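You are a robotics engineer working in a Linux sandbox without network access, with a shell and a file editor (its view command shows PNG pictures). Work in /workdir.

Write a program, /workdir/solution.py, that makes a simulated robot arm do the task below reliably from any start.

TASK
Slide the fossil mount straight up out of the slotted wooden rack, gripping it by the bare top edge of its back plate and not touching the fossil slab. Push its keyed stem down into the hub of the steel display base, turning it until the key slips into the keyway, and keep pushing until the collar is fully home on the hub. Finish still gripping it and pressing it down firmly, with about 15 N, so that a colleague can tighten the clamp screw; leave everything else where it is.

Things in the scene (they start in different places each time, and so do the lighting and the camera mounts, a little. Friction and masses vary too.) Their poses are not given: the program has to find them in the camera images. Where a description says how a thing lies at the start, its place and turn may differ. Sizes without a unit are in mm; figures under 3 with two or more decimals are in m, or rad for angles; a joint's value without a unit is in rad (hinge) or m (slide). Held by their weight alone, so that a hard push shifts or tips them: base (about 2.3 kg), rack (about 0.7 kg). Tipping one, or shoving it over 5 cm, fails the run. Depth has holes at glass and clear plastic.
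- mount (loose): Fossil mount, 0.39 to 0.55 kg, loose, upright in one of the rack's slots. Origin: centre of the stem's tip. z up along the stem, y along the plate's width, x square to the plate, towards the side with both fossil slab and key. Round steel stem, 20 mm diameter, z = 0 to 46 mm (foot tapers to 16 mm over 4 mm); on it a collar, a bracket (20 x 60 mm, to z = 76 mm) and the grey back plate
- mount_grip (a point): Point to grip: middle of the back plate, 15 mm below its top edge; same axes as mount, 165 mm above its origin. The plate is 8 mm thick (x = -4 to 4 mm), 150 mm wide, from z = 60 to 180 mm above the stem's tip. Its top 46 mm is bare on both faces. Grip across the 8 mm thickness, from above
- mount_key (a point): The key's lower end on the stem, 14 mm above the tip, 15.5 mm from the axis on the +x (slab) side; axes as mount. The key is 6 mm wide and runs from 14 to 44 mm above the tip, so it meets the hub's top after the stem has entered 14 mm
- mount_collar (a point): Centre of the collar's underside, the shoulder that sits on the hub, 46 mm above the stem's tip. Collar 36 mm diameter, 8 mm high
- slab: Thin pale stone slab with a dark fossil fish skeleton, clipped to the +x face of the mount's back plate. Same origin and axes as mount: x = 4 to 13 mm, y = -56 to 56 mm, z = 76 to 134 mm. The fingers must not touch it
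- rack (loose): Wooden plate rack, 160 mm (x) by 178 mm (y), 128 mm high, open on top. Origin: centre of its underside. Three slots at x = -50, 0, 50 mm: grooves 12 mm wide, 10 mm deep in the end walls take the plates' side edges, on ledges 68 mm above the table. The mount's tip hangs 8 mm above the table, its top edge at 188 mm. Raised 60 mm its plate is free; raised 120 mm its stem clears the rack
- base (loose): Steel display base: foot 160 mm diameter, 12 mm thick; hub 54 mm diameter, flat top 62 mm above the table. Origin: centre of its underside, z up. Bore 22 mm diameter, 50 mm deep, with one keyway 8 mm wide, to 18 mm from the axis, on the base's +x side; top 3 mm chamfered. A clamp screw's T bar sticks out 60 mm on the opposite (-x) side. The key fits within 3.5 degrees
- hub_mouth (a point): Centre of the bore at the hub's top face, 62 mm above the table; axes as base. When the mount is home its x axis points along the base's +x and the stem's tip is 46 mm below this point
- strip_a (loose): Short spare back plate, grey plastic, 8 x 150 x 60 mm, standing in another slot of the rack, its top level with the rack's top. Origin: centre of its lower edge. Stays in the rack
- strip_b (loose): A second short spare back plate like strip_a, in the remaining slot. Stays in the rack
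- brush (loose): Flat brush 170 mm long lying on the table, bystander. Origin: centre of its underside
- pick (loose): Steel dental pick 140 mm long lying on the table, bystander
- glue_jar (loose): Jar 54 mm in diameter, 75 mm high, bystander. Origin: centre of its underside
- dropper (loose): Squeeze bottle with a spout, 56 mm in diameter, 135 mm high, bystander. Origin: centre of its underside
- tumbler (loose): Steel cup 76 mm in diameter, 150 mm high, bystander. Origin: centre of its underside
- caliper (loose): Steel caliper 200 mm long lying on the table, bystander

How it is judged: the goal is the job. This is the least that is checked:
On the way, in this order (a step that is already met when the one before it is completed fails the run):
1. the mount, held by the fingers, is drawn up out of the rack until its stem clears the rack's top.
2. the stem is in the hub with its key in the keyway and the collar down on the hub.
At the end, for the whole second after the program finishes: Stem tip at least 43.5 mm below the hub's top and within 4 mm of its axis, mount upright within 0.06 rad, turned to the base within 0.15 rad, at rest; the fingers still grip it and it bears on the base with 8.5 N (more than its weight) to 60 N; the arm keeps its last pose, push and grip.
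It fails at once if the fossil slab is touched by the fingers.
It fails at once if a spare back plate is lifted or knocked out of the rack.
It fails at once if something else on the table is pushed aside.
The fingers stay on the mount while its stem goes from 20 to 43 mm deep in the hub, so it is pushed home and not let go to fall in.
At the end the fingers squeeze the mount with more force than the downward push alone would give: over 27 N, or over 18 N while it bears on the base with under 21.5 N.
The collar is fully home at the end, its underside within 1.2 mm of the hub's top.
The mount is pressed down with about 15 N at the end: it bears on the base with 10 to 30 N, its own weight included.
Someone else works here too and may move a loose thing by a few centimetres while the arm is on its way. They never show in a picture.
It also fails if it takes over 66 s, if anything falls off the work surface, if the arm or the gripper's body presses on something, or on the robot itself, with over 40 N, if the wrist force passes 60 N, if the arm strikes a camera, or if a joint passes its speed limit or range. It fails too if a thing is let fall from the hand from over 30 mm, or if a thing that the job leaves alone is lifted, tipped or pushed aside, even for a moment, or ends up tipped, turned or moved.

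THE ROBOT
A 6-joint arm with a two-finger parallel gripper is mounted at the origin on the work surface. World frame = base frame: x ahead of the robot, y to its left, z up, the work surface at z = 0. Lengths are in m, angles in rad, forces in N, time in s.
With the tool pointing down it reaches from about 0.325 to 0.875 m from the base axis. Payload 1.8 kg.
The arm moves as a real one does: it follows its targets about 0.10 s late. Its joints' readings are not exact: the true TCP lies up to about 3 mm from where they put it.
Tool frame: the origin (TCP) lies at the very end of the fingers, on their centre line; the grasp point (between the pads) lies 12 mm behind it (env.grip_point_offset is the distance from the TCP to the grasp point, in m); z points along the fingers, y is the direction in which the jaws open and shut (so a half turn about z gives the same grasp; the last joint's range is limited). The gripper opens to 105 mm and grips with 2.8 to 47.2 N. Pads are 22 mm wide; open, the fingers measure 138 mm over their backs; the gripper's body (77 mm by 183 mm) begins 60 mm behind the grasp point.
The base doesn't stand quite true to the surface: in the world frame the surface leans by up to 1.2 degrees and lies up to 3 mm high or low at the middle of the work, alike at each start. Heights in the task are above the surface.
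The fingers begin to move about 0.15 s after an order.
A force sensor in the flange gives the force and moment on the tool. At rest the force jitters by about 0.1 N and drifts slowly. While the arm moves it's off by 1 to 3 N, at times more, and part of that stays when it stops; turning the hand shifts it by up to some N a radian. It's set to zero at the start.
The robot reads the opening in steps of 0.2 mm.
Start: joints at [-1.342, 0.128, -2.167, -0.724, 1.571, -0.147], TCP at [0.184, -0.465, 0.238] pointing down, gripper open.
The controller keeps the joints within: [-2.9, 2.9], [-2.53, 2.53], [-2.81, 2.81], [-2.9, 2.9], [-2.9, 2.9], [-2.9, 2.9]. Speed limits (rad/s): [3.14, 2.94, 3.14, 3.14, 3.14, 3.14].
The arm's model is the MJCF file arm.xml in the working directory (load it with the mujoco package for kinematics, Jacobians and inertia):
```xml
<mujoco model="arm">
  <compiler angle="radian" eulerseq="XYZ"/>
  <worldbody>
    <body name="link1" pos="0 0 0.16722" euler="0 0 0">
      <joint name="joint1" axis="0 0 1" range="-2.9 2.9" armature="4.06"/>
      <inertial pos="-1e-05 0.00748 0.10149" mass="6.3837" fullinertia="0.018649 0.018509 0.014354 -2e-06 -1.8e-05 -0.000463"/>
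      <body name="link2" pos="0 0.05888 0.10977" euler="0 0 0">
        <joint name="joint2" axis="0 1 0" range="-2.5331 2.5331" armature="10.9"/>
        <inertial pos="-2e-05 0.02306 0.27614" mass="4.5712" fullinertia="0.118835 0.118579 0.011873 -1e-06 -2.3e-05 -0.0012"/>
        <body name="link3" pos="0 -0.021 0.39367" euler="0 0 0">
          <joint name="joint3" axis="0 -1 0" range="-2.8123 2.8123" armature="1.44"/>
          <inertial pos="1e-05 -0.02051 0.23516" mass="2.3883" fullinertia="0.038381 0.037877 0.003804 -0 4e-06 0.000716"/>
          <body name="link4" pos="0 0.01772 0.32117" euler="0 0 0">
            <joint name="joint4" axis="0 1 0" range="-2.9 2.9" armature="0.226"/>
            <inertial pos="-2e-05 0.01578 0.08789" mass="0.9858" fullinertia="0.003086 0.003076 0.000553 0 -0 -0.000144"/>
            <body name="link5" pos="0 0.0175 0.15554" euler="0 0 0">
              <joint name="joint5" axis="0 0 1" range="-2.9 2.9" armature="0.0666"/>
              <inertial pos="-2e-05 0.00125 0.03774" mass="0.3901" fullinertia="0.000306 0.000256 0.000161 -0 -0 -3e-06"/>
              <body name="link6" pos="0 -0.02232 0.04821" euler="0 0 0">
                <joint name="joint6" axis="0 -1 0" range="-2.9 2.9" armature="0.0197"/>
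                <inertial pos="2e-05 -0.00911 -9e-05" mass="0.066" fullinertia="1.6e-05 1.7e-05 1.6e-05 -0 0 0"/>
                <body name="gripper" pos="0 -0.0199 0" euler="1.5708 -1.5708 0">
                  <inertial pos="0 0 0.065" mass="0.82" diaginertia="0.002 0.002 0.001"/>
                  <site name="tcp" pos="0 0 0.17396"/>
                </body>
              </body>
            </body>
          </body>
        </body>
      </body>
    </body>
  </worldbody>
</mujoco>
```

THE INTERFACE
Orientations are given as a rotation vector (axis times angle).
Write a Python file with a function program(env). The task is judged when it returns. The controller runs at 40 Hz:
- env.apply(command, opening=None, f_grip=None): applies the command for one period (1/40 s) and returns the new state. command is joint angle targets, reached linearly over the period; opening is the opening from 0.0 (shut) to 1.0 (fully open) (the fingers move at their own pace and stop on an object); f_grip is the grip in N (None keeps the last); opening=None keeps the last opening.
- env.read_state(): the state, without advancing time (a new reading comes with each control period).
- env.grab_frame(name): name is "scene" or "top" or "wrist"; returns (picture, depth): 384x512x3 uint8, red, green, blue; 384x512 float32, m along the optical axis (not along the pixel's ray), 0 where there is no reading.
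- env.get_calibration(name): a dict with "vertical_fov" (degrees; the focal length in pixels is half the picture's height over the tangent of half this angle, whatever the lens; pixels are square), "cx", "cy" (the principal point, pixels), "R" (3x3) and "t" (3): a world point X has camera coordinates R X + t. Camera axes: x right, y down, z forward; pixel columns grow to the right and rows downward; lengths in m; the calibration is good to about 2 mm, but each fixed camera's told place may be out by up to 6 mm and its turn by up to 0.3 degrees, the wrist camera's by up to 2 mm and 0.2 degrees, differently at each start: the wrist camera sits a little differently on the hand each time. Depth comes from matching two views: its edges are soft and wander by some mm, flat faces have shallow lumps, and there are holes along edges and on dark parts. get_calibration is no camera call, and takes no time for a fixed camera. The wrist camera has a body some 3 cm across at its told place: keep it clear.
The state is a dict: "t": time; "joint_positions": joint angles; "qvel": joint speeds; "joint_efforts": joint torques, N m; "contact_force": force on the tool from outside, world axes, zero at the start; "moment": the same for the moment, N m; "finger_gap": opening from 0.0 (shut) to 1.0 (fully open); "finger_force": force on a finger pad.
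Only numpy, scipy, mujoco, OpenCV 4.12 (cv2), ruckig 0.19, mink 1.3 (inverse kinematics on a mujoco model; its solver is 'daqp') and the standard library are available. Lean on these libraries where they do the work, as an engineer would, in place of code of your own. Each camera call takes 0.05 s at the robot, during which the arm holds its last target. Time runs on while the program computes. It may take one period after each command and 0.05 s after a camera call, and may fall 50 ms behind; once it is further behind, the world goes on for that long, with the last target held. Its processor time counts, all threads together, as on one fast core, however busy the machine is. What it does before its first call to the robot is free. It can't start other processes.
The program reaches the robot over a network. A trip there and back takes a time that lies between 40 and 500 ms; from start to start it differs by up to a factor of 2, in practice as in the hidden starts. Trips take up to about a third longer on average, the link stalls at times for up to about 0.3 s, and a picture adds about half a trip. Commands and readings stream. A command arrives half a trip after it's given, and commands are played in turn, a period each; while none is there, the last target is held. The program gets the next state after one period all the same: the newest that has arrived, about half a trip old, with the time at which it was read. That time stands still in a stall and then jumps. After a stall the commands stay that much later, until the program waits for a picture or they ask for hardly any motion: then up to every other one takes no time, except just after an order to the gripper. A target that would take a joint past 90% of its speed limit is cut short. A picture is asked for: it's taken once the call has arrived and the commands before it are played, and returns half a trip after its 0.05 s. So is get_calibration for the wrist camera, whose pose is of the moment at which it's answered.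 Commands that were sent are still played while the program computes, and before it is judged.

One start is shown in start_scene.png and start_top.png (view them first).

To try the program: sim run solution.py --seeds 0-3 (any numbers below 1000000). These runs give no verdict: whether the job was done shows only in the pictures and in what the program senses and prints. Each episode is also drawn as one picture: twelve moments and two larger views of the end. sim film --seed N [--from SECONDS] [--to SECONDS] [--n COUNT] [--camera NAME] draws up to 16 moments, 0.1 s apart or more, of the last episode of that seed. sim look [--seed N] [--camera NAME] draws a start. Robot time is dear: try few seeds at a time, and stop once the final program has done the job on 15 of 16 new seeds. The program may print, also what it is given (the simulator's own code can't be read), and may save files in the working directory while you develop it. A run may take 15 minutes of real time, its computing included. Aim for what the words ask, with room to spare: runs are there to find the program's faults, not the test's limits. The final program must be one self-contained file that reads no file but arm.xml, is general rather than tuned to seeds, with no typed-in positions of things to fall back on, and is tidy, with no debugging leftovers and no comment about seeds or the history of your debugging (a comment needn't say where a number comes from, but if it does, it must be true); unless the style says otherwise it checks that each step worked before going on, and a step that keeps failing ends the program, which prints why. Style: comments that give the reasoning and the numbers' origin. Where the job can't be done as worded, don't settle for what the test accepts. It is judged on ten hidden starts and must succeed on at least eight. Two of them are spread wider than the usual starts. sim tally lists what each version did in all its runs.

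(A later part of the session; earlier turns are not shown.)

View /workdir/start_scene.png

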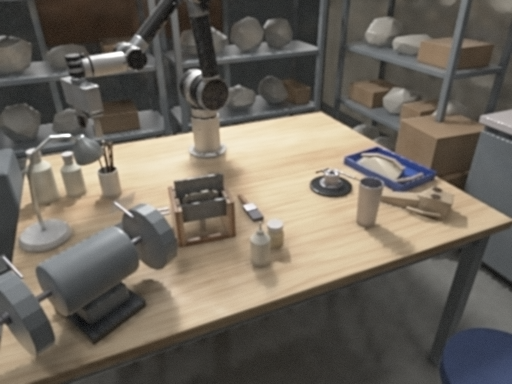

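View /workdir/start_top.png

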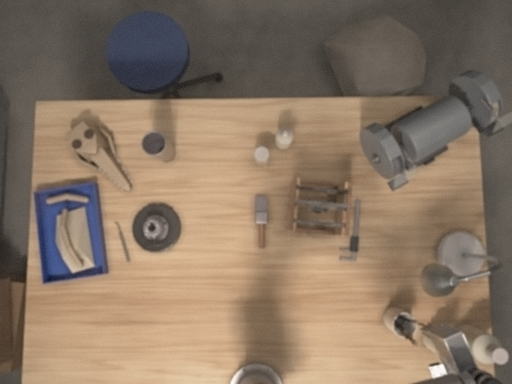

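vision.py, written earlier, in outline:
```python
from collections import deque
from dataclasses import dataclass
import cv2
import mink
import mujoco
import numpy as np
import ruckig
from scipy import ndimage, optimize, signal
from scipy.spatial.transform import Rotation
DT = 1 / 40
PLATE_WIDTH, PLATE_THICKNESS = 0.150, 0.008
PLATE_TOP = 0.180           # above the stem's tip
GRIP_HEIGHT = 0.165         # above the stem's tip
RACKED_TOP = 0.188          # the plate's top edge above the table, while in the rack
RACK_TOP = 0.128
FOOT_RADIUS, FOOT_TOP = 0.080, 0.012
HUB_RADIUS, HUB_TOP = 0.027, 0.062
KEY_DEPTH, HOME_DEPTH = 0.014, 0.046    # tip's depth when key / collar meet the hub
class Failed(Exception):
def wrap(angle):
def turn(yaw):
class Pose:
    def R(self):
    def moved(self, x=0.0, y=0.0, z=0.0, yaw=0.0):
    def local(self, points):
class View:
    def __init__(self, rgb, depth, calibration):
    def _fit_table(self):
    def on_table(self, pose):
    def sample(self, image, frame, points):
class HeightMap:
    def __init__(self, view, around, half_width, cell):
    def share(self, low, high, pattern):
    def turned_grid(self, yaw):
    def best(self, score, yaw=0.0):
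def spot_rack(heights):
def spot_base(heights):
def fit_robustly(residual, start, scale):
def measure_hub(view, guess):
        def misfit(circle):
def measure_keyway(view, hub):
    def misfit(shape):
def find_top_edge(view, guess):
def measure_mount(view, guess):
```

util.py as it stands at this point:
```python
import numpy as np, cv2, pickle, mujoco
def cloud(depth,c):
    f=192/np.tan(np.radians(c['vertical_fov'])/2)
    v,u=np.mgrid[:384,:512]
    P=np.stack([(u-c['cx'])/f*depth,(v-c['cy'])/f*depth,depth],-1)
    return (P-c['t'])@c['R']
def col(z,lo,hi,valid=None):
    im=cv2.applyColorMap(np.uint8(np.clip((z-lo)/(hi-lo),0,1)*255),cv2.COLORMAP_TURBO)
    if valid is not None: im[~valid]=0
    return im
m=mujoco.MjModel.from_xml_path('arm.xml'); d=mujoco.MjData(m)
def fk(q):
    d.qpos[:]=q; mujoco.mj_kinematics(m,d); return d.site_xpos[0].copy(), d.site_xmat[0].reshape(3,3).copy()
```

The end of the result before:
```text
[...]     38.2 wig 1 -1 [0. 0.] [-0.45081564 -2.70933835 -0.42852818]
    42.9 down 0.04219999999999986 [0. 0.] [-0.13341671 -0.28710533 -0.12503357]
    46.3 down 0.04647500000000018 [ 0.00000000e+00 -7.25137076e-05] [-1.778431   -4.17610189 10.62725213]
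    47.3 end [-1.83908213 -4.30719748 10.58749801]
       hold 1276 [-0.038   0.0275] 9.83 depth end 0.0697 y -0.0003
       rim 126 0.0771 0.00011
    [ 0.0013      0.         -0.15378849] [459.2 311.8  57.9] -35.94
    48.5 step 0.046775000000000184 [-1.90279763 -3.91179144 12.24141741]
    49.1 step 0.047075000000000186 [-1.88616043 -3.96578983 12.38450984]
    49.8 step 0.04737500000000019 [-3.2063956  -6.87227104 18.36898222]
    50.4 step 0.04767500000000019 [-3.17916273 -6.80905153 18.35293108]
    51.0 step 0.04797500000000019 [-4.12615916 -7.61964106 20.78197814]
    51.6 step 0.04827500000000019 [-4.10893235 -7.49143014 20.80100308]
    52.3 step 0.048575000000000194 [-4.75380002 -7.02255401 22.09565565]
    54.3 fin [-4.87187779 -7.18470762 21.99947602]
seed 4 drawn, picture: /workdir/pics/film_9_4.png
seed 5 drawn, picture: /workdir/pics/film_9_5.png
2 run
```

```bash
cd /workdir; python plot.py data/p2_640_75.pkl 38.6 57
```

View /workdir/m.png

View /workdir/pics/film_9_4.png

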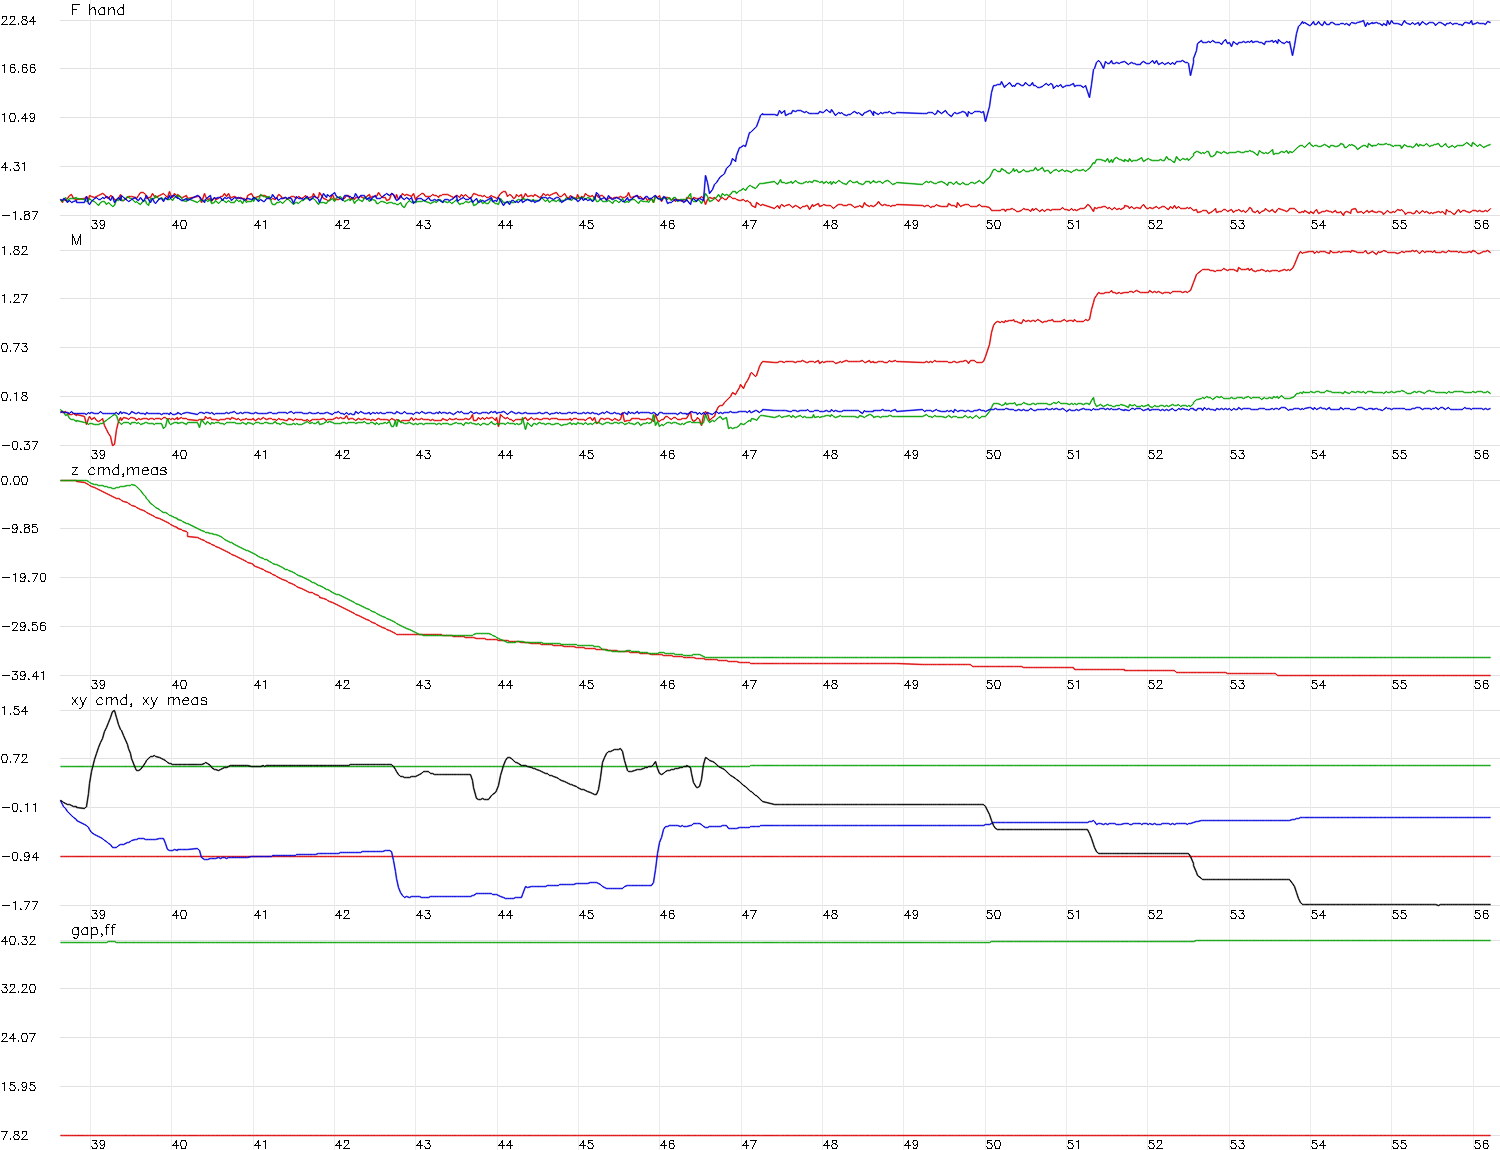

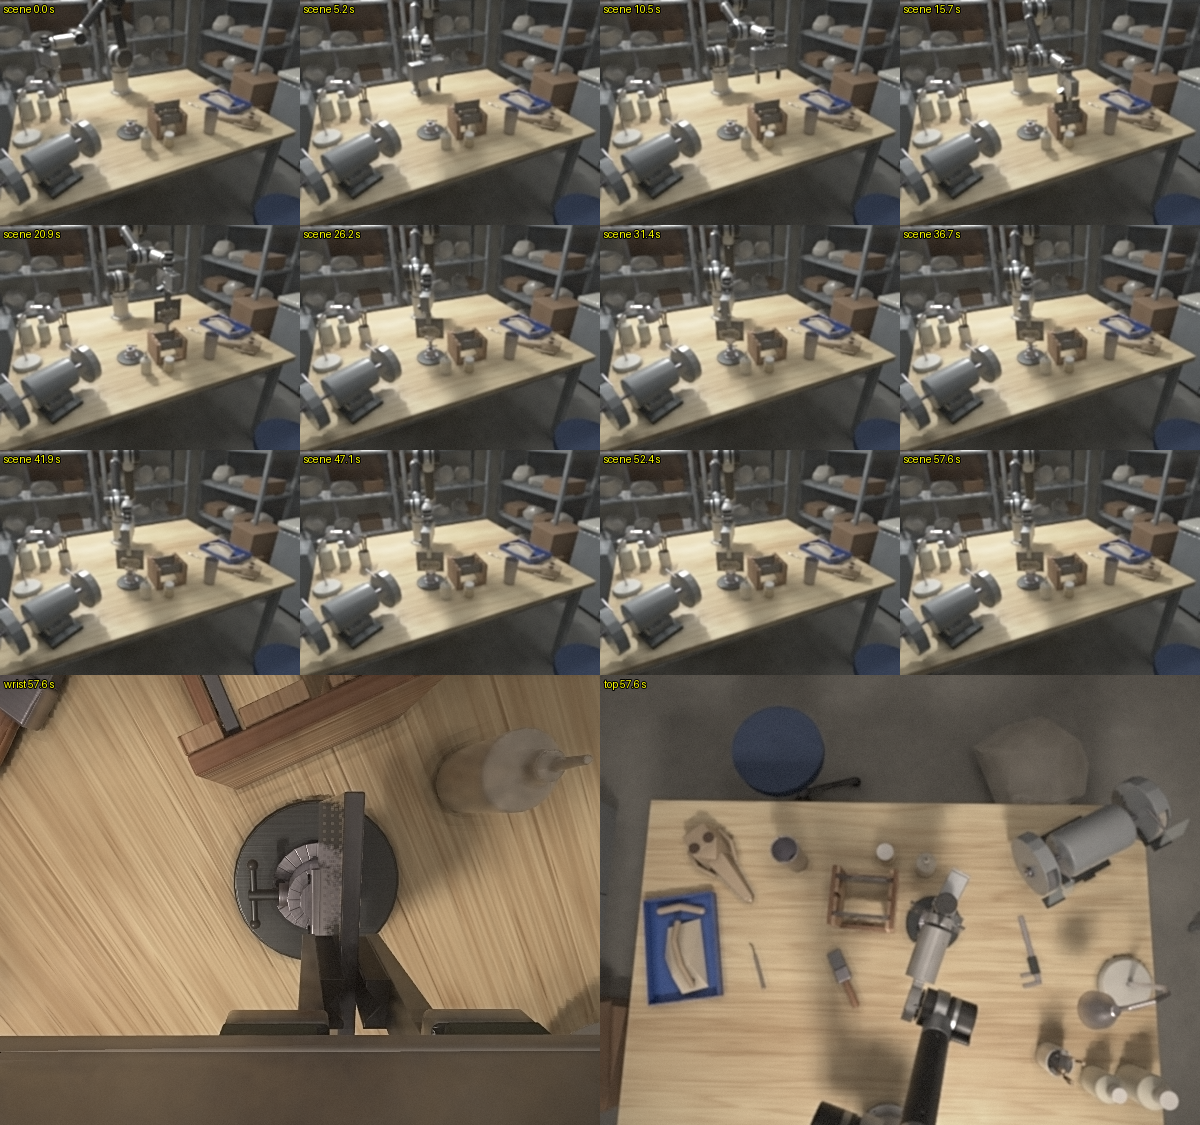

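```bash
cd /workdir; cat > t4.py <<'E'
import vision
from vision import *
from util import fk
vision.DEBUG=False
import pickle,glob
np.set_printoptions(linewidth=200,suppress=True)
FLIP=np.diag([1.,-1,-1])
for f in sorted(glob.glob('data/p2*')):
    L,P=pickle.load(open(f,'rb'))
    for p in P[6:]:
        v=View(*p[1:4]); t,R=fk(p[5]['joint_positions']); hand=Pose(t,0.,R@FLIP)
        x,y,z=hand.local(v.points[v.valid]).T
        y0=np.percentile(y[(x>.025)&(x<.065)&(abs(z-.026)<.003)&(abs(y)<.01)],[2,98]).mean()
        prof=[np.median(z[(abs(y-y0)<.0015)&(abs(x-a)<.004)&(z>.015)&(z<.04)]) for a in np.arange(.02,.075,.01)]
        print(p[0],round(y0,4),(np.array(prof)*1e3).round(1),'table',hand.local(v.on_table(hand).p)[2].round(4))
    h=v.on_table(hand); x,y,z=h.local(v.points[v.valid]).T; r=np.hypot(x,y)
    print('hub top',np.percentile(z[(r>.019)&(r<.025)&(z>.05)&(z<.07)],[25,50,75]))
o=pickle.load(open('data/p0_1.pkl','rb'));v=View(*o['top'][0],o['top'][1]); Q=v.table.local(v.points[v.valid]); Q=Q[(Q[:,0]>.6)&(Q[:,0]<.85)&(Q[:,1]<-.25)&(Q[:,2]>.17)]
for a in np.arange(.66,.85,.02): m=(Q[:,0]>a)&(Q[:,0]<a+.02); print(round(a,2),Q[m,1].max().round(3),np.percentile(Q[m,2],99).round(3))
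E
python t4.py
```

```text
pre -0.0003 [26.8 26.9 26.9 27.  26.8 27. ] table -0.1618
closed -0.0025 [26.9 26.9 27.1 26.9 27.  27. ] table -0.1617
closed -0.002 [26.7 26.7 26.7 26.7 26.8 26.8] table -0.3327
lifted -0.002 [26.6 26.9 26.7 26.7 26.7 26.8] table -0.2474
hub -0.002 [26.6 26.8 26.7 26.8 26.8 26.8] table -0.229
end -0.002 [26.5 26.7 26.3 26.2 26.3 26.5] table -0.17
hub top [0.06125732 0.06210199 0.0626992 ]
pre -0.0004 [26.1 26.2 26.1 26.2 26.2 26.1] table -0.162
closed -0.0013 [26.  26.2 26.3 26.1 26.1 26.1] table -0.162
closed -0.0012 [26.  26.1 26.1 26.1 26.  26.1] table -0.3325
lifted -0.0011 [26.  26.  26.2 26.1 26.1 26.1] table -0.2479
hub -0.0012 [25.9 26.1 26.  26.  26.1 26.2] table -0.229
end -0.001 [26.1 25.9 25.8 26.  26.  25.8] table -0.17
hub top [0.06117197 0.06178647 0.06238582]
0.66 -0.371 0.2
0.68 -0.365 0.214
0.7 -0.355 0.217
0.72 -0.345 0.217
0.74 -0.33 0.217
0.76 -0.323 0.209
0.78 -0.329 0.198
0.8 -0.42 0.199
0.82 -0.463 0.201
0.84 -0.503 0.206
```

```bash
cd /workdir; cat > solution.py <<'E'
"""Draw the fossil mount out of its rack, seat it in the display base and hold it down.

1. The top camera says roughly where the rack and the base are.
2. The wrist camera looks at the base twice, half a turn apart. That gives the keyway's
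   direction, and the error in the camera's own place on the hand.
3. A slanting look at the plate tells which face carries the slab, and so the key. The
   plate is measured again from just above, gripped, and drawn straight up.
4. Over the base, hub and plate are measured afresh (either may have shifted), and the stem
   is pushed in by feel: it yields sideways, and turns if the key lands on the hub.
5. The push is brought to about 15 N, and a last picture confirms that the collar is home.

Lengths are in m, angles in rad, forces in N. Sizes are the task description's unless a
comment says otherwise; "measured" means seen in trial runs with this arm and its cameras.
"""
from collections import deque
from dataclasses import dataclass

import cv2
import mink
import mujoco
import numpy as np
import ruckig
from scipy import ndimage, optimize, signal
from scipy.spatial.transform import Rotation

DT = 1 / 40
FULL_OPENING = 0.105
JOINT_LIMITS = np.array([2.9, 2.53, 2.81, 2.9, 2.9, 2.9])
MIDDLE_OF_REACH = (0.325 + 0.875) / 2

PLATE_WIDTH, PLATE_THICKNESS = 0.150, 0.008
PLATE_TOP, GRIP_HEIGHT = 0.180, 0.165   # above the stem's tip
RACKED_TOP = 0.188                      # the plate's top edge above the table, in the rack
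FOOT_RADIUS, FOOT_TOP = 0.080, 0.012
HUB_RADIUS, HUB_TOP = 0.027, 0.062
KEY_DEPTH, HOME_DEPTH = 0.014, 0.046    # the tip's depth when key and collar meet the hub
HOME_TOLERANCE = 0.0012

# Heights above the table for crossing it. The empty hand may pass the lamp (0.30, measured).
# The carried stem travels only from rack to base, where nothing tops the tumbler (0.15).
TRAVEL_HEIGHT = 0.345
CARRY_HEIGHT = 0.190

GRIP_FORCE = 40.0       # well over the 27 N asked for, within the gripper's 47 N
PRESS_FORCE = 16.0      # on the base, weight included: about 15 N, leaning away from the 10 N floor
PRESS_TOLERANCE = 2.5   # the joints stick and slip, so the push changes in steps of a few N
TOUCH_FORCE = 3.0       # the most the force sensor is usually off by in motion


class Failed(Exception):
    """A step did not work; the message says why."""


def attempt(step, tries=3):
    """Run a step until it works. Each step first gets itself to a safe starting place."""
    for _ in range(tries):
        try:
            return step()
        except Failed as why:
            print(f"{step.__name__}: {why}")
    raise Failed(f"{step.__name__} failed {tries} times")


# ---------------------------------------------------------------------------- geometry

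def wrap(angle):
    return (angle + np.pi) % (2 * np.pi) - np.pi


def turn(yaw):
    return Rotation.from_rotvec([0, 0, yaw]).as_matrix()


def fit_robustly(residual, start, scale):
    return optimize.least_squares(residual, start, loss="cauchy", f_scale=scale).x


@dataclass
class Pose:
    """A frame with z up: square to the leaning table, and turned about its normal."""
    p: np.ndarray       # origin, in the world frame
    yaw: float
    lean: np.ndarray    # the frame's rotation at zero yaw

    @property
    def R(self):
        return self.lean @ turn(self.yaw)

    def moved(self, x=0.0, y=0.0, z=0.0, yaw=0.0):
        """Shifted along its own axes, then turned."""
        return Pose(self.p + self.R @ [x, y, z], self.yaw + yaw, self.lean)

    def local(self, points):
        return (points - self.p) @ self.R

    def sideways_to(self, other):
        return np.linalg.norm(self.local(other.p)[:2])


def wrist_angle(hand):
    """The last joint's angle for a hand pose: with the tool down, yaw = joint 1 - joint 6."""
    return wrap(np.arctan2(hand.p[1], hand.p[0]) - hand.yaw)


# ---------------------------------------------------------------------------- pictures

class View:
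    """One picture as a point cloud, with the table's plane fitted to it."""

    def __init__(self, rgb, depth, calibration, camera_shift=0.0, hand=None):
        self.rgb, self.valid, self.hand = rgb.astype(np.float32), depth > 0, hand
        self.R = np.asarray(calibration["R"])
        self.eye = camera_shift - self.R.T @ calibration["t"]
        self.focal = depth.shape[0] / 2 / np.tan(np.radians(calibration["vertical_fov"]) / 2)
        self.centre = np.array([calibration["cx"], calibration["cy"]])
        row, column = np.indices(depth.shape)
        rays = np.dstack([(column - self.centre[0]) / self.focal,
                          (row - self.centre[1]) / self.focal, np.ones(depth.shape)])
        self.points = self.eye + (rays * depth[..., None]) @ self.R
        self.table = self._fit_table()
        self.height = self.table.local(self.points)[..., 2]

    def _fit_table(self):
        # A lean of 1.2 degrees keeps the surface within 30 mm of z = 0. The band around the
        # plane then narrows until little but bare table is left in it.
        points = self.points[self.valid & (np.abs(self.points[..., 2]) < 0.03)][::11]
        if len(points) < 500:
            raise Failed("the camera sees too little of the table")
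        basis = np.c_[points[:, :2], np.ones(len(points))]
        plane = np.array([0, 0, np.median(points[:, 2])])
        for band in (0.012, 0.008, 0.005, 0.004, 0.003):
            near = np.abs(basis @ plane - points[:, 2]) < band
            plane = np.linalg.lstsq(basis[near], points[near, 2], rcond=None)[0]
        lean = Rotation.from_rotvec([plane[1], -plane[0], 0]).as_matrix()
        return Pose(np.array([0, 0, plane[2]]), 0.0, lean)

    def on_table(self, pose):
        """The pose set down on this view's table, so that z in it is height above the table."""
        x, y, _ = self.table.local(pose.p)
        return self.table.moved(x, y, yaw=pose.yaw)

    def above_hub(self):
        """Pixels of things taller than the base, which may hide it, with their soft edges."""
        return ndimage.binary_dilation(self.valid & (self.height > HUB_TOP + 0.013), iterations=4)

    def sample(self, image, frame, points):
        """Values of an image of this view at a 2-D array of points given in a frame."""
        in_camera = (points @ frame.R.T + frame.p - self.eye) @ self.R.T
        pixels = in_camera[..., :2] / in_camera[..., 2:] * self.focal + self.centre
        return cv2.remap(np.float32(image), np.float32(pixels), None, cv2.INTER_LINEAR)


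class HeightMap:
    """The greatest height in each cell of a square of table, for matching patterns against."""

    CELL = 0.005    # a little over the top camera's 3.3 mm pixel, so that no cell falls empty

    def __init__(self, view, pixels, around, half_width):
        self.frame = view.on_table(around)
        self.middle = round(half_width / self.CELL)
        points = self.frame.local(view.points[pixels])
        index = np.round(points[:, :2] / self.CELL).astype(int) + self.middle
        inside = ((index >= 0) & (index <= 2 * self.middle)).all(axis=1)
        self.height = np.full((2 * self.middle + 1,) * 2, -np.inf)
        np.maximum.at(self.height, tuple(index[inside].T), points[inside, 2])

    def pattern_grid(self, yaw=0.0):
        """x and y of a pattern's cells; 0.12 each way holds the rack or the base and a margin."""
        reach = round(0.12 / self.CELL)
        grid = np.mgrid[-reach:reach + 1, -reach:reach + 1] * self.CELL
        return np.tensordot(turn(-yaw)[:2, :2], grid, 1)

    def share(self, pattern, low=-np.inf, high=np.inf):
        """For each placing of the pattern, the share of its cells seen at a height in the range."""
        layer = np.float32((self.height > low) & (self.height < high))
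        return signal.correlate(layer, np.float32(pattern / pattern.sum()), "same", "fft")

    def best(self, score, yaw=0.0):
        index = np.unravel_index(score.argmax(), score.shape)
        x, y = (np.array(index) - self.middle) * self.CELL
        return score[index], self.frame.moved(x, y, yaw=yaw)


def spot_rack(view, around, half_width):
    """Rough pose of the rack, up to a half turn: two walls, three plates and air around them."""
    heights = HeightMap(view, view.valid, around, half_width)
    found = []
    for yaw in np.radians(np.arange(-90, 90, 10)):
        x, y = np.abs(heights.pattern_grid(yaw))
        walls = (x < 0.080) & (np.abs(y - 0.079) < 0.010)
        plates = (y < 0.070) & ((x < 0.006) | (np.abs(x - 0.050) < 0.006))
        gaps = (y < 0.060) & (np.abs(x - 0.025) < 0.008)
        margin = (x < 0.110) & ((x > 0.090) | (y > 0.100))
        # The rack is 0.128 high; soft depth edges make narrow things read lower.
        score = (heights.share(walls, 0.10, 0.145) + 0.5 * heights.share(plates, 0.10, 0.20)
                 - 1.5 * heights.share(gaps | margin, 0.10))
        found.append(heights.best(score, yaw))
    score, rack = max(found, key=lambda item: item[0])
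    if score < 0.5:     # of 1.5 for a perfect match
        raise Failed("no rack in sight")
    return rack


def spot_base(view, around, half_width):
    """Rough place of the base: a hub on a low disc, with bare table around it."""
    heights = HeightMap(view, view.valid & ~view.above_hub(), around, half_width)
    radius = np.hypot(*heights.pattern_grid())

    def share(inner, outer, low, high):
        # Counted over the part in sight, as the carried mount hides much of the base.
        ring = (radius >= inner) & (radius < outer)
        return heights.share(ring, low, high) / np.maximum(heights.share(ring), 0.4)

    score, base = heights.best(share(0, HUB_RADIUS, 0.040, 0.069)
                               + 2 * share(0.035, 0.075, 0.006, 0.030)
                               - 2 * share(0.085, 0.105, 0.006, np.inf))
    if score < 1.2:     # of 3 for a perfect match
        raise Failed("no base in sight")
    return base


def measure_hub(view, guess):
    """Place of the hub's mouth, from the foot's rim; the guess must be within 10 mm.

    The rim is the base's longest edge, and far sharper in colour than in depth.
    """
    base, in_sight = view.on_table(guess), ~view.above_hub()
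    # Wood is redder than it is blue, in the shade too; steel is neutral.
    woodiness = (view.rgb[..., 0] - view.rgb[..., 2]) / (view.rgb.sum(axis=2) + 30)
    angles = np.radians(np.arange(0, 360, 2))
    spokes = np.c_[np.cos(angles), np.sin(angles)]
    # Blur carries the wood's colour inwards, so the rim shows 3 mm too small (measured).
    seen_radius = FOOT_RADIUS - 0.003
    for span in (0.012, 0.005):
        radii = seen_radius + np.arange(-span, span, 0.00025)
        points = np.insert(spokes[:, None] * radii[:, None], 2, FOOT_TOP, axis=2)
        rise = ndimage.gaussian_filter1d(view.sample(woodiness, base, points), 3, axis=1, order=1)
        usable = (view.sample(in_sight, base, points).min(axis=1) > 0.99) & (rise.max(axis=1) > 0.002)
        rim = (spokes * radii[rise.argmax(axis=1), None])[usable]
        if len(rim) < len(angles) / 4:
            raise Failed("too little of the base's rim is in sight")

        def misfit(circle):
            return np.linalg.norm(rim - circle[:2], axis=1) - circle[2]

        circle = fit_robustly(misfit, [0, 0, seen_radius], 0.0005)
        base = base.moved(*circle[:2])
    # A true rim fits to 0.2 mm (measured).
    if abs(circle[2] - seen_radius) > 0.003 or np.median(np.abs(misfit(circle))) > 0.001:
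        raise Failed("the base's rim is not where it was")
    return base.moved(z=HUB_TOP)


def measure_keyway(view, hub):
    """The hub's pose with x along the keyway, from the clamp screw's T bar opposite it.

    The bar is over three times as far from the axis as the keyway, so it gives a finer angle.
    """
    x, y, z = view.on_table(hub).local(view.points[view.valid & ~view.above_hub()]).T
    radius = np.hypot(x, y)
    # Clear of the hub, and well above the foot, there is nothing but the screw.
    screw = np.c_[x, y][(z > 0.038) & (z < HUB_TOP) & (radius > 0.037) & (radius < 0.075)]
    if len(screw) < 40:
        raise Failed("the clamp screw is not in sight")

    def misfit(shape):
        # Distance to a T: a shank along -x and, 56 mm out, a bar of half length 26 mm (measured).
        yaw, reach = shape
        along, across = (screw @ turn(yaw)[:2, :2]).T
        to_shank = np.hypot(across, along - np.clip(along, -reach, -HUB_RADIUS))
        to_bar = np.hypot(along + reach, np.maximum(np.abs(across) - 0.026, 0))
        return np.minimum(to_shank, to_bar)

    middle = np.median(screw, axis=0)
    shape = fit_robustly(misfit, [np.arctan2(-middle[1], -middle[0]), 0.056], 0.004)
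    across = (screw @ turn(shape[0])[:2, :2])[misfit(shape) < 0.005, 1]
    if len(across) < 0.7 * len(screw) or min(np.mean(across < -0.012), np.mean(across > 0.012)) < 0.08:
        raise Failed("the clamp screw's T bar is not wholly in sight")
    return hub.moved(yaw=shape[0])


def measure_top_edge(view, guess):
    """Pose of the racked mount from its top edge, facing the nearer way to the guess."""
    frame = view.on_table(guess)
    points = frame.local(view.points)
    band = (view.valid & (np.linalg.norm(points[..., :2], axis=2) < 0.17)
            & (np.abs(view.height - RACKED_TOP) < 0.008))
    labels, _ = ndimage.label(ndimage.binary_closing(band, iterations=2))
    sizes = np.bincount(labels[band & (labels > 0)], minlength=1)
    for label in np.argsort(-sizes)[:np.sum(sizes > 100)]:
        edge = points[band & (labels == label)]
        normal = np.linalg.eigh(np.cov(edge[:, :2].T))[1][:, 0]
        plate = frame.moved(yaw=np.arctan(normal[1] / normal[0]))
        low, high = np.percentile(edge @ turn(plate.yaw - frame.yaw), [0.5, 99.5], axis=0)
        if high[0] - low[0] < 0.020 and 0.8 < (high[1] - low[1]) / PLATE_WIDTH < 1.1:
            # The hand may hide one end, so count from the end on the camera's side.
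            # Soft edges take about 1.5 mm off it (measured).
            half = PLATE_WIDTH / 2 - 0.0015
            y = high[1] - half if view.hand.R[:, 0] @ plate.R[:, 1] > 0 else low[1] + half
            return plate.moved((low[0] + high[0]) / 2, y, RACKED_TOP - PLATE_TOP)
    raise Failed("the mount's top edge is not in sight")


def face_the_slab(view, mount):
    """The mount's pose with x on the slab's side, from a view slanting onto either face."""
    if mount.local(view.eye)[0] < 0:
        mount = mount.moved(yaw=np.pi)
    x, y, z = mount.local(view.points[view.valid]).T
    front = (x > -0.001) & (x < 0.022) & (np.abs(y) < 0.045)
    bare, lower = x[front & (z > 0.145) & (z < 0.172)], x[front & (z > 0.095) & (z < 0.125)]
    if mount.local(view.eye)[0] < 0.04 or min(len(bare), len(lower)) < 50:
        raise Failed("neither face of the plate is in sight")
    # The slab's rough face reads about 7 mm proud of the bare top, the back about 1 mm (measured).
    return mount if np.median(lower) - np.median(bare) > 0.0035 else mount.moved(yaw=np.pi)


def measure_hold(view):
    """Where the stem's tip is in the hand's frame, from the top edge of a plate between the fingers.

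    The pads centre the plate and set it upright, which leaves its height and its place along x.
    """
    x, y, z = view.hand.local(view.points[view.valid]).T
    near = (np.abs(y) < 0.009) & (z > 0.015) & (z < 0.040)  # the edge belongs 27 mm above the TCP
    open_to_view = near & (x > 0.025) & (x < 0.060)         # between the fingers and the end
    if open_to_view.sum() < 300:
        raise Failed("the plate is not between the fingers")
    top = near & (np.abs(z - np.percentile(z[open_to_view], 70)) < 0.002)
    middle = np.percentile(y[top & open_to_view], [2, 98]).mean()
    ridge = top & (np.abs(y - middle) < 0.002)
    height, rough_end = np.median(z[ridge & open_to_view]), np.percentile(x[ridge], 99.5)

    # Depth finds the end to a mm or two; the colour edge next to that is sharper.
    along, across = np.meshgrid(rough_end + np.arange(-0.002, 0.003, 0.0001),
                                middle + np.linspace(-0.002, 0.002, 9))
    colours = view.sample(view.rgb, view.hand, np.dstack([along, across, np.full(along.shape, height)]))
    change = ndimage.gaussian_filter1d(colours.mean(axis=0), 4, axis=0, order=1, mode="nearest")
    offset = along[0, np.linalg.norm(change, axis=1).argmax()] - PLATE_WIDTH / 2
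    if abs(offset) > 0.006 or abs(middle) > 0.004:
        raise Failed("the plate is off the fingers' centre")
    return np.array([offset, 0, height - PLATE_TOP])


# ---------------------------------------------------------------------------- the arm

class Arm:
    """Moves the hand: a Pose at the TCP with z up and x, like the tool's, towards the camera."""

    TOOL_IN_HAND = np.diag([1.0, -1.0, -1.0])

    def __init__(self, env):
        self.env = env
        self.kinematics = mink.Configuration(mujoco.MjModel.from_xml_path("arm.xml"))
        self.task = mink.FrameTask("tcp", "site", position_cost=1.0, orientation_cost=0.3)
        self.state = env.read_state()
        self.forces = deque([self.state["contact_force"]], maxlen=10)
        self.camera_shift = np.zeros(3)     # from the wrist camera's told place, in hand axes
        self.joints = np.array(self.state["joint_positions"])
        start = self.hand()
        self.target = Pose(start.p, np.arctan2(start.R[1, 0], start.R[0, 0]), np.eye(3))

    def hand(self):
        """The hand's pose by the newest joint readings."""
        self.kinematics.update(np.array(self.state["joint_positions"]))
        tcp = self.kinematics.get_transform_frame_to_world("tcp", "site")
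        return Pose(tcp.translation().copy(), 0.0, tcp.rotation().as_matrix() @ self.TOOL_IN_HAND)

    def force(self, periods=10):
        return np.mean(list(self.forces)[-periods:], axis=0)

    def gripping_plate(self):
        gap = self.state["finger_gap"] * FULL_OPENING
        return abs(gap - PLATE_THICKNESS) < 0.002 and self.state["finger_force"] > 0.8 * GRIP_FORCE

    def _solve(self, pose, joints):
        self.kinematics.update(joints)
        rotation = mink.SO3.from_matrix(pose.R @ self.TOOL_IN_HAND)
        self.task.set_target(mink.SE3.from_rotation_and_translation(rotation, pose.p))
        for _ in range(40):
            step = mink.solve_ik(self.kinematics, [self.task], 1.0, "daqp", damping=1e-6, limits=[])
            size = np.abs(step).max()
            # Steps of at most 0.3 rad keep the elbow and the wrist on their present sides.
            self.kinematics.integrate_inplace(step * 0.3 / max(size, 0.3), 1.0)
            if size < 1e-3 and (np.abs(self.kinematics.q) < JOINT_LIMITS - 0.02).all():
                return self.kinematics.q.copy()
        raise Failed("a pose is out of the arm's reach")

    @staticmethod
    def _progress(distance, speed, acceleration):
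        """The share of a jerk-limited move that is done at each period."""
        move = ruckig.InputParameter(1)
        move.target_position = [max(distance, 1e-6)]
        move.max_velocity, move.max_acceleration = [speed], [acceleration]
        move.max_jerk = [6 * acceleration]
        path = ruckig.Trajectory(1)
        ruckig.Ruckig(1).calculate(move, path)
        return [path.at_time(min(t, path.duration))[0][0] / move.target_position[0]
                for t in np.arange(DT, path.duration + DT, DT)]

    def _send(self, joints, **gripper):
        self.joints = joints
        self.state = self.env.apply(joints, **gripper)
        self.forces.append(self.state["contact_force"])

    def wait(self, seconds):
        for _ in range(round(seconds / DT)):
            self._send(self.joints)

    def set_gap(self, gap):
        self._send(self.joints, opening=gap / FULL_OPENING, f_grip=GRIP_FORCE)

    def step_to(self, pose):
        self._send(self._solve(pose, self.joints))
        self.target = pose

    def swing(self, pose):
        """Cross the table in joint space, which keeps the last joint within its range."""
        start = self.joints
        guess = np.r_[np.arctan2(pose.p[1], pose.p[0]), start[1:5], wrist_angle(pose)]
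        change = self._solve(pose, guess) - start
        # 1.3 rad/s is under half the speed limits; the light last joint may go at 70 % of its own.
        for share in self._progress(np.abs(change * [1, 1, 1, 1, 1, 0.6]).max(), 1.3, 3.0):
            self._send(start + share * change)
        self.target = pose

    def line(self, pose, speed=0.25, zero=None, force_limit=None):
        """Move straight. With a force limit, stop if the force differs from `zero` by more."""
        start = self.target
        shift, swivel = pose.p - start.p, wrap(pose.yaw - start.yaw)
        distance = max(np.linalg.norm(shift), 0.15 * abs(swivel))   # turns: at a 0.15 radius
        for share in self._progress(distance, speed, 3 * speed):
            self.step_to(Pose(start.p + share * shift, start.yaw + share * swivel, pose.lean))
            if force_limit and np.linalg.norm(self.force(3) - zero) > force_limit:
                raise Failed("the hand met resistance on its way")

    def rise_to(self, height, table, speed=0.25):
        """Go straight up to a TCP height above the table, unless already there."""
        lacking = height - table.local(self.target.p)[2]
        if lacking > 0.01:
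            self.line(self.target.moved(z=lacking), speed)

    def look(self):
        """A wrist picture, taken once the arm has caught up its 0.1 s lag and come to rest."""
        self.wait(0.3)
        rgb, depth = self.env.grab_frame("wrist")
        calibration = self.env.get_calibration("wrist")
        self.state = self.env.read_state()
        hand = self.hand()
        return View(rgb, depth, calibration, hand.R @ self.camera_shift, hand)


class Insertion:
    """Pushes the stem into the hub by feel, one control period at a time.

    The loop has some 0.3 s of delay and the arm on the hub is 5 to 10 N/mm stiff (both
    measured). The gains keep gain x stiffness x delay at about 0.5 or less, which is stable.
    """

    DOWN_GAIN = 0.0002      # m/s per N
    SIDE_GAIN = 0.0006      # m/s per N; sideways the stem is only 2 to 3 N/mm stiff (measured)
    SIDE_DEADBAND = 1.5     # N, so as not to chase the sensor's error
    MAX_LEAD = 0.003        # of the target over the last reading: bounds a bump however slow the link
    ENTRY_FORCE = 6.0       # enough to slide down the chamfer, too little to shift the 2.3 kg base

    def __init__(self, arm, hub, hand_for_tip, hold):
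        self.arm, self.hub, self.hand_for_tip, self.hold = arm, hub, hand_for_tip, hold
        self.depth, self.shift, self.yaw = self.reached(), np.zeros(2), 0.0
        # Zeroed with the mount hanging free, the sensor reads what the base bears, weight included.
        arm.wait(0.3)
        self.zero = arm.force()

    def reached(self):
        """The tip's depth below the hub's top by the joints: good to about 1.5 mm (measured)."""
        return -self.hub.local(self.arm.hand().moved(*self.hold).p)[2]

    def force(self, periods=3):
        return (self.arm.force(periods) - self.zero) @ self.hub.R

    def _step(self, push, free_speed):
        force = self.force()
        excess = force[:2] - np.clip(force[:2], -self.SIDE_DEADBAND, self.SIDE_DEADBAND)
        self.shift = np.clip(self.shift + self.SIDE_GAIN * np.clip(excess, -5, 5) * DT, -0.007, 0.007)
        if force[2] > TOUCH_FORCE:
            self.depth += self.DOWN_GAIN * (push - force[2]) * DT
        elif self.depth < self.reached() + self.MAX_LEAD:
            self.depth += free_speed * DT
        else:
            self.depth += 0.001 * DT    # creep on, in case a joint is merely stuck
        self.arm.step_to(self.hand_for_tip(self.hub.moved(*self.shift, -self.depth, self.yaw)))

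    def enter(self):
        """Go down until the key is 5 mm into the keyway, turning to and fro while it is blocked."""
        # The key fits in a 7 degree window. At 8 degrees a second the loop's delay carries it
        # about 3 degrees past the window's edge, so it stops near the middle.
        rate = np.radians(8) * DT
        sweep = iter(np.r_[np.arange(0, np.radians(9), rate),
                           np.arange(np.radians(9), np.radians(-9), -rate)])
        blocked = 0.0
        for _ in range(round(14 / DT)):
            reached = self.reached()
            if reached > KEY_DEPTH + 0.005:
                return
            if self.force()[2] > TOUCH_FORCE and reached > KEY_DEPTH - 0.004:
                self.yaw = next(sweep, None)
                if self.yaw is None:
                    raise Failed("the key does not find the keyway")
            elif self.force()[2] > TOUCH_FORCE:
                blocked += DT
                if blocked > 3:     # time enough to yield the 6 mm that taper and chamfer can catch
                    break
            self._step(self.ENTRY_FORCE, 0.007)
        raise Failed("the stem does not find the bore")

    def press(self):
        """Push on until the collar is down and the base bears PRESS_FORCE with the arm at rest."""
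        deadline = self.arm.state["t"] + 14
        while self.arm.state["t"] < deadline:
            if self.reached() > HOME_DEPTH + 0.006:
                raise Failed("the collar did not meet the hub")
            # Slow for the last 4 mm, so that the collar lands softly.
            self._step(PRESS_FORCE, 0.009 if self.depth < HOME_DEPTH - 0.004 else 0.003)
            if abs(self.force(6)[2] - PRESS_FORCE) < PRESS_TOLERANCE / 2:
                self.arm.wait(0.75)
                if self.pressing():
                    return
        raise Failed("the push does not settle")

    def pressing(self):
        return abs(self.force(10)[2] - PRESS_FORCE) < PRESS_TOLERANCE


# ---------------------------------------------------------------------------- the job

class Job:
    """The steps, and what is known so far of the table, the rack, the hub and the grip."""

    def __init__(self, env):
        self.env, self.arm = env, Arm(env)
        self.table = self.rack = self.hub = None
        self.twist = None   # the hand's yaw less the mount's: a quarter turn either way
        self.hold = np.array([0, 0, env.grip_point_offset - GRIP_HEIGHT])   # the tip, in the hand

    def run(self):
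        attempt(self.survey)
        attempt(self.calibrate_on_base)
        attempt(self.take_mount, tries=4)
        attempt(self.seat_mount)

    def hand_for_tip(self, tip):
        return tip.moved(yaw=self.twist).moved(*-self.hold)

    def survey(self):
        view = View(*self.env.grab_frame("top"), self.env.get_calibration("top"))
        self.table = view.table
        reach = self.table.moved(x=MIDDLE_OF_REACH)
        self.rack = spot_rack(view, reach, 0.55)
        self.hub = spot_base(view, reach, 0.55)

    def calibrate_on_base(self):
        """Measure the base with the hand turned both ways.

        An error in the camera's place turns with the hand, so half the difference between
        the two results is that error: 2 to 3 mm (measured), against 1 mm of play in the bore.
        """
        arm = self.arm
        arm.rise_to(TRAVEL_HEIGHT, self.table)
        above = self.table.moved(*self.table.local(self.hub.p)[:2])
        above = above.moved(yaw=wrist_angle(above) + np.pi / 2)
        arm.swing(above.moved(z=TRAVEL_HEIGHT))
        arm.line(above.moved(z=0.25))   # about the height from which the stem is aimed later
        views, hubs = [], []
        for half_turns in (0, 1):
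            arm.swing(arm.target.moved(yaw=half_turns * np.pi))
            view = arm.look()
            self.hub = spot_base(view, self.hub, 0.2)
            views.append(view)
            hubs.append(measure_keyway(view, measure_hub(view, self.hub)))
        # Over 6 mm is twice what the camera's told place and turn can be out by.
        error = views[0].hand.R.T @ (hubs[0].p - hubs[1].p) / 2 * [1, 1, 0]
        if np.linalg.norm(error) > 0.006:
            raise Failed("the base moved between two looks")
        arm.camera_shift = -error
        self.table = views[1].table
        self.hub = Pose((hubs[0].p + hubs[1].p) / 2, hubs[1].yaw, hubs[1].lean)

    def find_mount(self):
        """Look at the rack slantwise: near which pose is the mount, and which way does it face?"""
        arm = self.arm
        arm.rise_to(TRAVEL_HEIGHT, self.table)
        hand = min((self.rack.moved(yaw=quarter) for quarter in (np.pi / 2, -np.pi / 2)),
                   key=lambda pose: abs(wrist_angle(pose)))
        # The camera sits at (0.071, 0.019) in the hand, by its calibration. This puts it level
        # with the plates' middle and 0.11 to the side: at least 60 mm off the nearest slot.
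        arm.swing(hand.moved(-0.06, 0.09, TRAVEL_HEIGHT))
        view = arm.look()
        self.rack = spot_rack(view, self.rack, 0.2)
        return face_the_slab(view, measure_top_edge(view, self.rack))

    def straddle(self, mount):
        """Bring the open fingers down on either side of the plate; return its final pose."""
        arm = self.arm
        # Of the two grips, take the one that leaves the last joint most room at rack and base.
        self.twist = min((np.pi / 2, -np.pi / 2), key=lambda twist: max(
            abs(wrist_angle(pose.moved(yaw=twist))) for pose in (mount, self.hub)))
        arm.set_gap(0.052)  # 22 mm to spare on each side
        hand = self.hand_for_tip(mount)
        arm.swing(hand.moved(z=TRAVEL_HEIGHT - self.table.local(hand.p)[2]))
        for _ in range(3):
            arm.line(self.hand_for_tip(mount).moved(z=0.055))   # fingertips 28 mm above the edge
            expected, mount = mount, measure_top_edge(arm.look(), mount)
            if expected.sideways_to(mount) < 0.008:
                break
        else:
            raise Failed("the rack keeps moving")
        arm.wait(0.1)
        arm.line(self.hand_for_tip(mount), 0.06, arm.force(4), force_limit=8)
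        measure_hold(arm.look())    # fails unless the plate is centred and the slab well below
        return mount

    def take_mount(self):
        arm = self.arm
        seat = self.hand_for_tip(self.straddle(self.find_mount()))
        arm.wait(0.2)
        empty = arm.force(8)
        arm.set_gap(0.0)
        arm.wait(1.0)   # the link, the fingers' delay and their travel take 0.8 s (measured)
        try:
            if not arm.gripping_plate():
                raise Failed("the fingers did not close on the plate")
            # Sticking joints swerve the hand by 4 mm at a brisk start (measured), and the
            # grooves have 2 mm of play, so set off gently. The plate is free after 60 mm.
            # The mount weighs at most 5.4 N, so 11 N means that the 7 N rack is coming along.
            arm.line(seat.moved(z=0.005), 0.012)
            arm.line(seat.moved(z=0.070), 0.05, empty, force_limit=11)
        except Failed:
            arm.line(seat, 0.03)
            arm.set_gap(0.052)
            arm.wait(0.8)
            raise
        arm.rise_to(CARRY_HEIGHT - self.hold[2], self.table, 0.15)
        arm.wait(0.5)
        # The lightest mount weighs 3.8 N.
        if not arm.gripping_plate() or (empty - arm.force())[2] < 1.5:
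            arm.line(seat, 0.06)
            arm.set_gap(0.052)
            raise Failed("the mount did not come up with the hand")

    def aim(self):
        """Hang the stem just above the hub, with hub and hold measured from there."""
        arm = self.arm
        # Hanging 25 mm towards the keyway, the plate leaves the T bar in sight on either grip,
        # and is still over the base's own foot, clear of whatever stands nearby.
        for _ in range(3):
            vantage = self.hub.moved(x=0.025)
            if arm.target.sideways_to(vantage) > 0.1:
                arm.swing(self.hand_for_tip(vantage.moved(z=CARRY_HEIGHT - HUB_TOP)))
            arm.line(self.hand_for_tip(vantage.moved(z=0.035)))
            view = arm.look()
            expected, self.hub = self.hub, spot_base(view, self.hub, 0.2).moved(z=HUB_TOP)
            if expected.sideways_to(self.hub) < 0.012:
                break
        else:
            raise Failed("the base keeps moving")
        self.hub = measure_keyway(view, measure_hub(view, self.hub))
        self.hold = measure_hold(view)

        arm.line(self.hand_for_tip(self.hub.moved(z=0.012)), 0.1)
        expected, self.hub = self.hub, measure_hub(arm.look(), self.hub)
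        if expected.sideways_to(self.hub) > 0.004:
            raise Failed("the base moved under the stem")
        arm.line(self.hand_for_tip(self.hub.moved(z=0.005)), 0.03)
        arm.wait(0.3)

    def seat_mount(self):
        arm = self.arm
        if not arm.gripping_plate():
            raise Failed("the mount is no longer in the fingers")
        # After a failed try, draw the stem out of the hub before moving it sideways.
        arm.rise_to(HUB_TOP + 0.035 - self.hold[2], self.table, 0.04)
        self.aim()
        insertion = Insertion(arm, self.hub, self.hand_for_tip, self.hold)
        insertion.enter()
        insertion.press()

        # Plate and base in one picture give the depth to 0.4 mm (measured), whether or not
        # the plate has slipped in the fingers.
        view = arm.look()
        tip = measure_hub(view, self.hub).local(view.hand.moved(*measure_hold(view)).p)
        if -tip[2] < HOME_DEPTH - HOME_TOLERANCE or np.linalg.norm(tip[:2]) > 0.006:
            raise Failed(f"the collar is not home: the tip is {-tip[2] * 1000:.1f} mm deep")
        arm.wait(0.3)
        if not insertion.pressing():
            insertion.press()
        if not arm.gripping_plate():
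            raise Failed("the grip has slackened")
        print(f"Seated: tip {-tip[2] * 1000:.1f} mm deep, bearing {insertion.force(10)[2]:.1f} N, "
              f"grip {arm.state['finger_force']:.0f} N.")


def program(env):
    try:
        Job(env).run()
    except Failed as why:
        print(f"Stopped: {why}.")
E
cat > t5.py <<'E'
from solution import *
import solution
from util import fk
import pickle,glob,time
np.set_printoptions(linewidth=200,suppress=True)
def s(p): return f'{(p.p*1000).round(1)} {np.degrees(wrap(p.yaw)):.2f}'
ob=HeightMap.best
sc=[]
def best(self,score,yaw=0.):
    r=ob(self,score,yaw); i=np.unravel_index(score.argmax(),score.shape); S=np.ascontiguousarray(score.copy()); cv2.circle(S,(int(i[1]),int(i[0])),16,-9,-1); sc.append((r[0],S.max())); return r
HeightMap.best=best
def pop(): r=np.max(sc,0).round(2); sc.clear(); return r
def V(im,dp,c,st):
    t,R=fk(st['joint_positions']); return View(im,dp,c,0.,Pose(t,0.,R@Arm.TOOL_IN_HAND))
def tr(n,f):
    try: r=f(); print('  ',n,s(r) if isinstance(r,Pose) else r.round(4),pop() if sc else ''); return r
    except Failed as e: print('  ',n,'FAIL',e,pop() if sc else '')
if __name__=='__main__':
  for f in sorted(glob.glob('data/p[01]*')):
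    o=pickle.load(open(f,'rb')); print(f); v=View(*o['top'][0],o['top'][1]); W=v.table.moved(.6)
    r=tr('rack',lambda:spot_rack(v,W,.55)); b=tr('base',lambda:spot_base(v,W,.55))
    if 'r0' not in o: continue
    for t in ['r2','r3']:
        v=V(*o[t][0],*o[t][1:3]); tr('rk',lambda:spot_rack(v,r,.2)); tr(t,lambda:face_the_slab(v,measure_top_edge(v,r)))
  for f in sorted(glob.glob('data/p2*')):
    L,P=pickle.load(open(f,'rb')); print(f); v=View(*P[0][1:4]); W=v.table.moved(.6); r=spot_rack(v,W,.55); b=spot_base(v,W,.55); pop()
    for i,p in enumerate(P):
        if i==0: continue
        v=V(*p[1:4],p[5])
        if i in(3,4): tr('mount',lambda:face_the_slab(v,measure_top_edge(v,r)))
        if i==5: tr('pre',lambda:measure_top_edge(v,r))
        if i>=6: tr('hold',lambda:measure_hold(v))
        if i in(1,2) or i>=9:
            b2=tr('spot',lambda:spot_base(v,b,.2)); tr('hub',lambda:measure_keyway(v,measure_hub(v,b2 or b)))
E
python t5.py
```

```text
data/p0_0.pkl
   rack [495.  205.    3.8] -10.00 [1.03 0.4 ]
   base [ 624.9 -265.     9.2] 0.00 [2.59 1.1 ]
data/p0_1.pkl
   rack [ 595.  -265.     4.6] 20.00 [0.92 0.45]
   base [600.  295.    2.1] 0.00 [2.58 1.28]
data/p1_496_240.pkl
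   rack [500.  235.   -1.1] 0.00 [1.08 0.46]
   base [ 500.  -125.     3.7] 0.00 [2.58 1.1 ]
   rk [500.  245.    0.3] 0.00 [1.01 0.34]
   r2 [504.8 241.3   8.4] 1.95 
   rk [500.  240.    0.5] 0.00 [1.06 0.4 ]
   r3 [505.4 240.    8.6] 1.83 
data/p1_508_-191.pkl
   rack [ 510.  -195.    -1.7] -20.00 [1.   0.41]
   base [460.  315.   -6.4] 0.00 [2.48 1.34]
   rk [ 514.6 -196.7    1. ] -20.00 [1.04 0.35]
   r2 [ 564.9 -213.     9.7] -18.39 
   rk [ 511.7 -190.2    0.8] -20.00 [1.1  0.37]
   r3 [ 564.5 -208.8    9.6] -18.29 
data/p1_636_76.pkl
   rack [640.   75.   -6.4] 0.00 [1.12 0.39]
   base [ 580.  -120.    -5.1] 0.00 [2.41 1.21]
   rk [644.9  75.1   0.1] 0.00 [0.98 0.33]
   r2 [644.6  75.3   8.1] -3.92 
   rk [639.9  80.1   0.3] 0.00 [0.95 0.36]
   r3 [643.9  77.7   8.4] -4.01 
data/p2_510_-195.pkl
   spot [460.  315.   -4.7] 0.00 [2.71 0.3 ]
   hub [458.5 314.2  57.3] -37.68 
   spot [455.  310.   -4.2] 0.00 [2.67 0.31]
   hub [458.4 308.7  57.8] -36.80 
   mount [ 562.8 -213.4    8.5] -18.33 
   mount [ 565.4 -211.3   10.1] -18.37 
   pre [ 563.8 -210.4    9.7] -18.27 
   hold [ 0.0036  0.     -0.1531] 
   hold [ 0.0036  0.     -0.153 ] 
   hold [ 0.0032  0.     -0.1533] 
   hold [ 0.0035  0.     -0.1532] 
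   spot [460.  310.   -5.6] 0.00 [2.65 0.25]
   hub [461.7 312.   56.4] -35.92 
   hold [ 0.0034  0.     -0.1532] 
   spot [460.  315.   -4.2] 0.00 [2.15 0.34]
   hub [461.9 312.7  57.9] -36.42 
   hold [ 0.0035  0.     -0.1536] 
   spot [460.  315.   -4.1] 0.00 [2.36 0.46]
   hub [461.9 312.8  58. ] -36.86 
data/p2_640_75.pkl
   spot [ 584.9 -119.9    0.9] 0.00 [2.72 0.27]
   hub [ 583.7 -117.1   62.8] -26.28 
   spot [ 579.9 -119.9    1.3] 0.00 [2.72 0.33]
   hub [ 581.1 -120.6   63.3] -26.89 
   mount [640.1  76.    8. ] -4.07 
   mount [644.6  74.8   8.7] -4.29 
   pre [644.5  76.7   8.4] -4.15 
   hold [ 0.0023  0.     -0.1539] 
   hold [ 0.0023  0.     -0.1539] 
   hold [ 0.0023  0.     -0.1539] 
   hold [ 0.0024  0.     -0.1539] 
   spot [ 579.9 -119.9    0.3] 0.00 [2.67 0.38]
   hub [ 584.5 -118.7   62.3] -26.62 
   hold [ 0.0025  0.     -0.1539] 
   spot [ 579.9 -114.9    2. ] 0.00 [2.31 0.53]
   hub [ 584.6 -118.7   64.1] -26.96 
   hold [ 0.0025  0.     -0.1541] 
   spot [ 579.9 -119.9    1.2] 0.00 [2.32 0.46]
   hub [ 584.4 -118.6   63.3] -26.76
```

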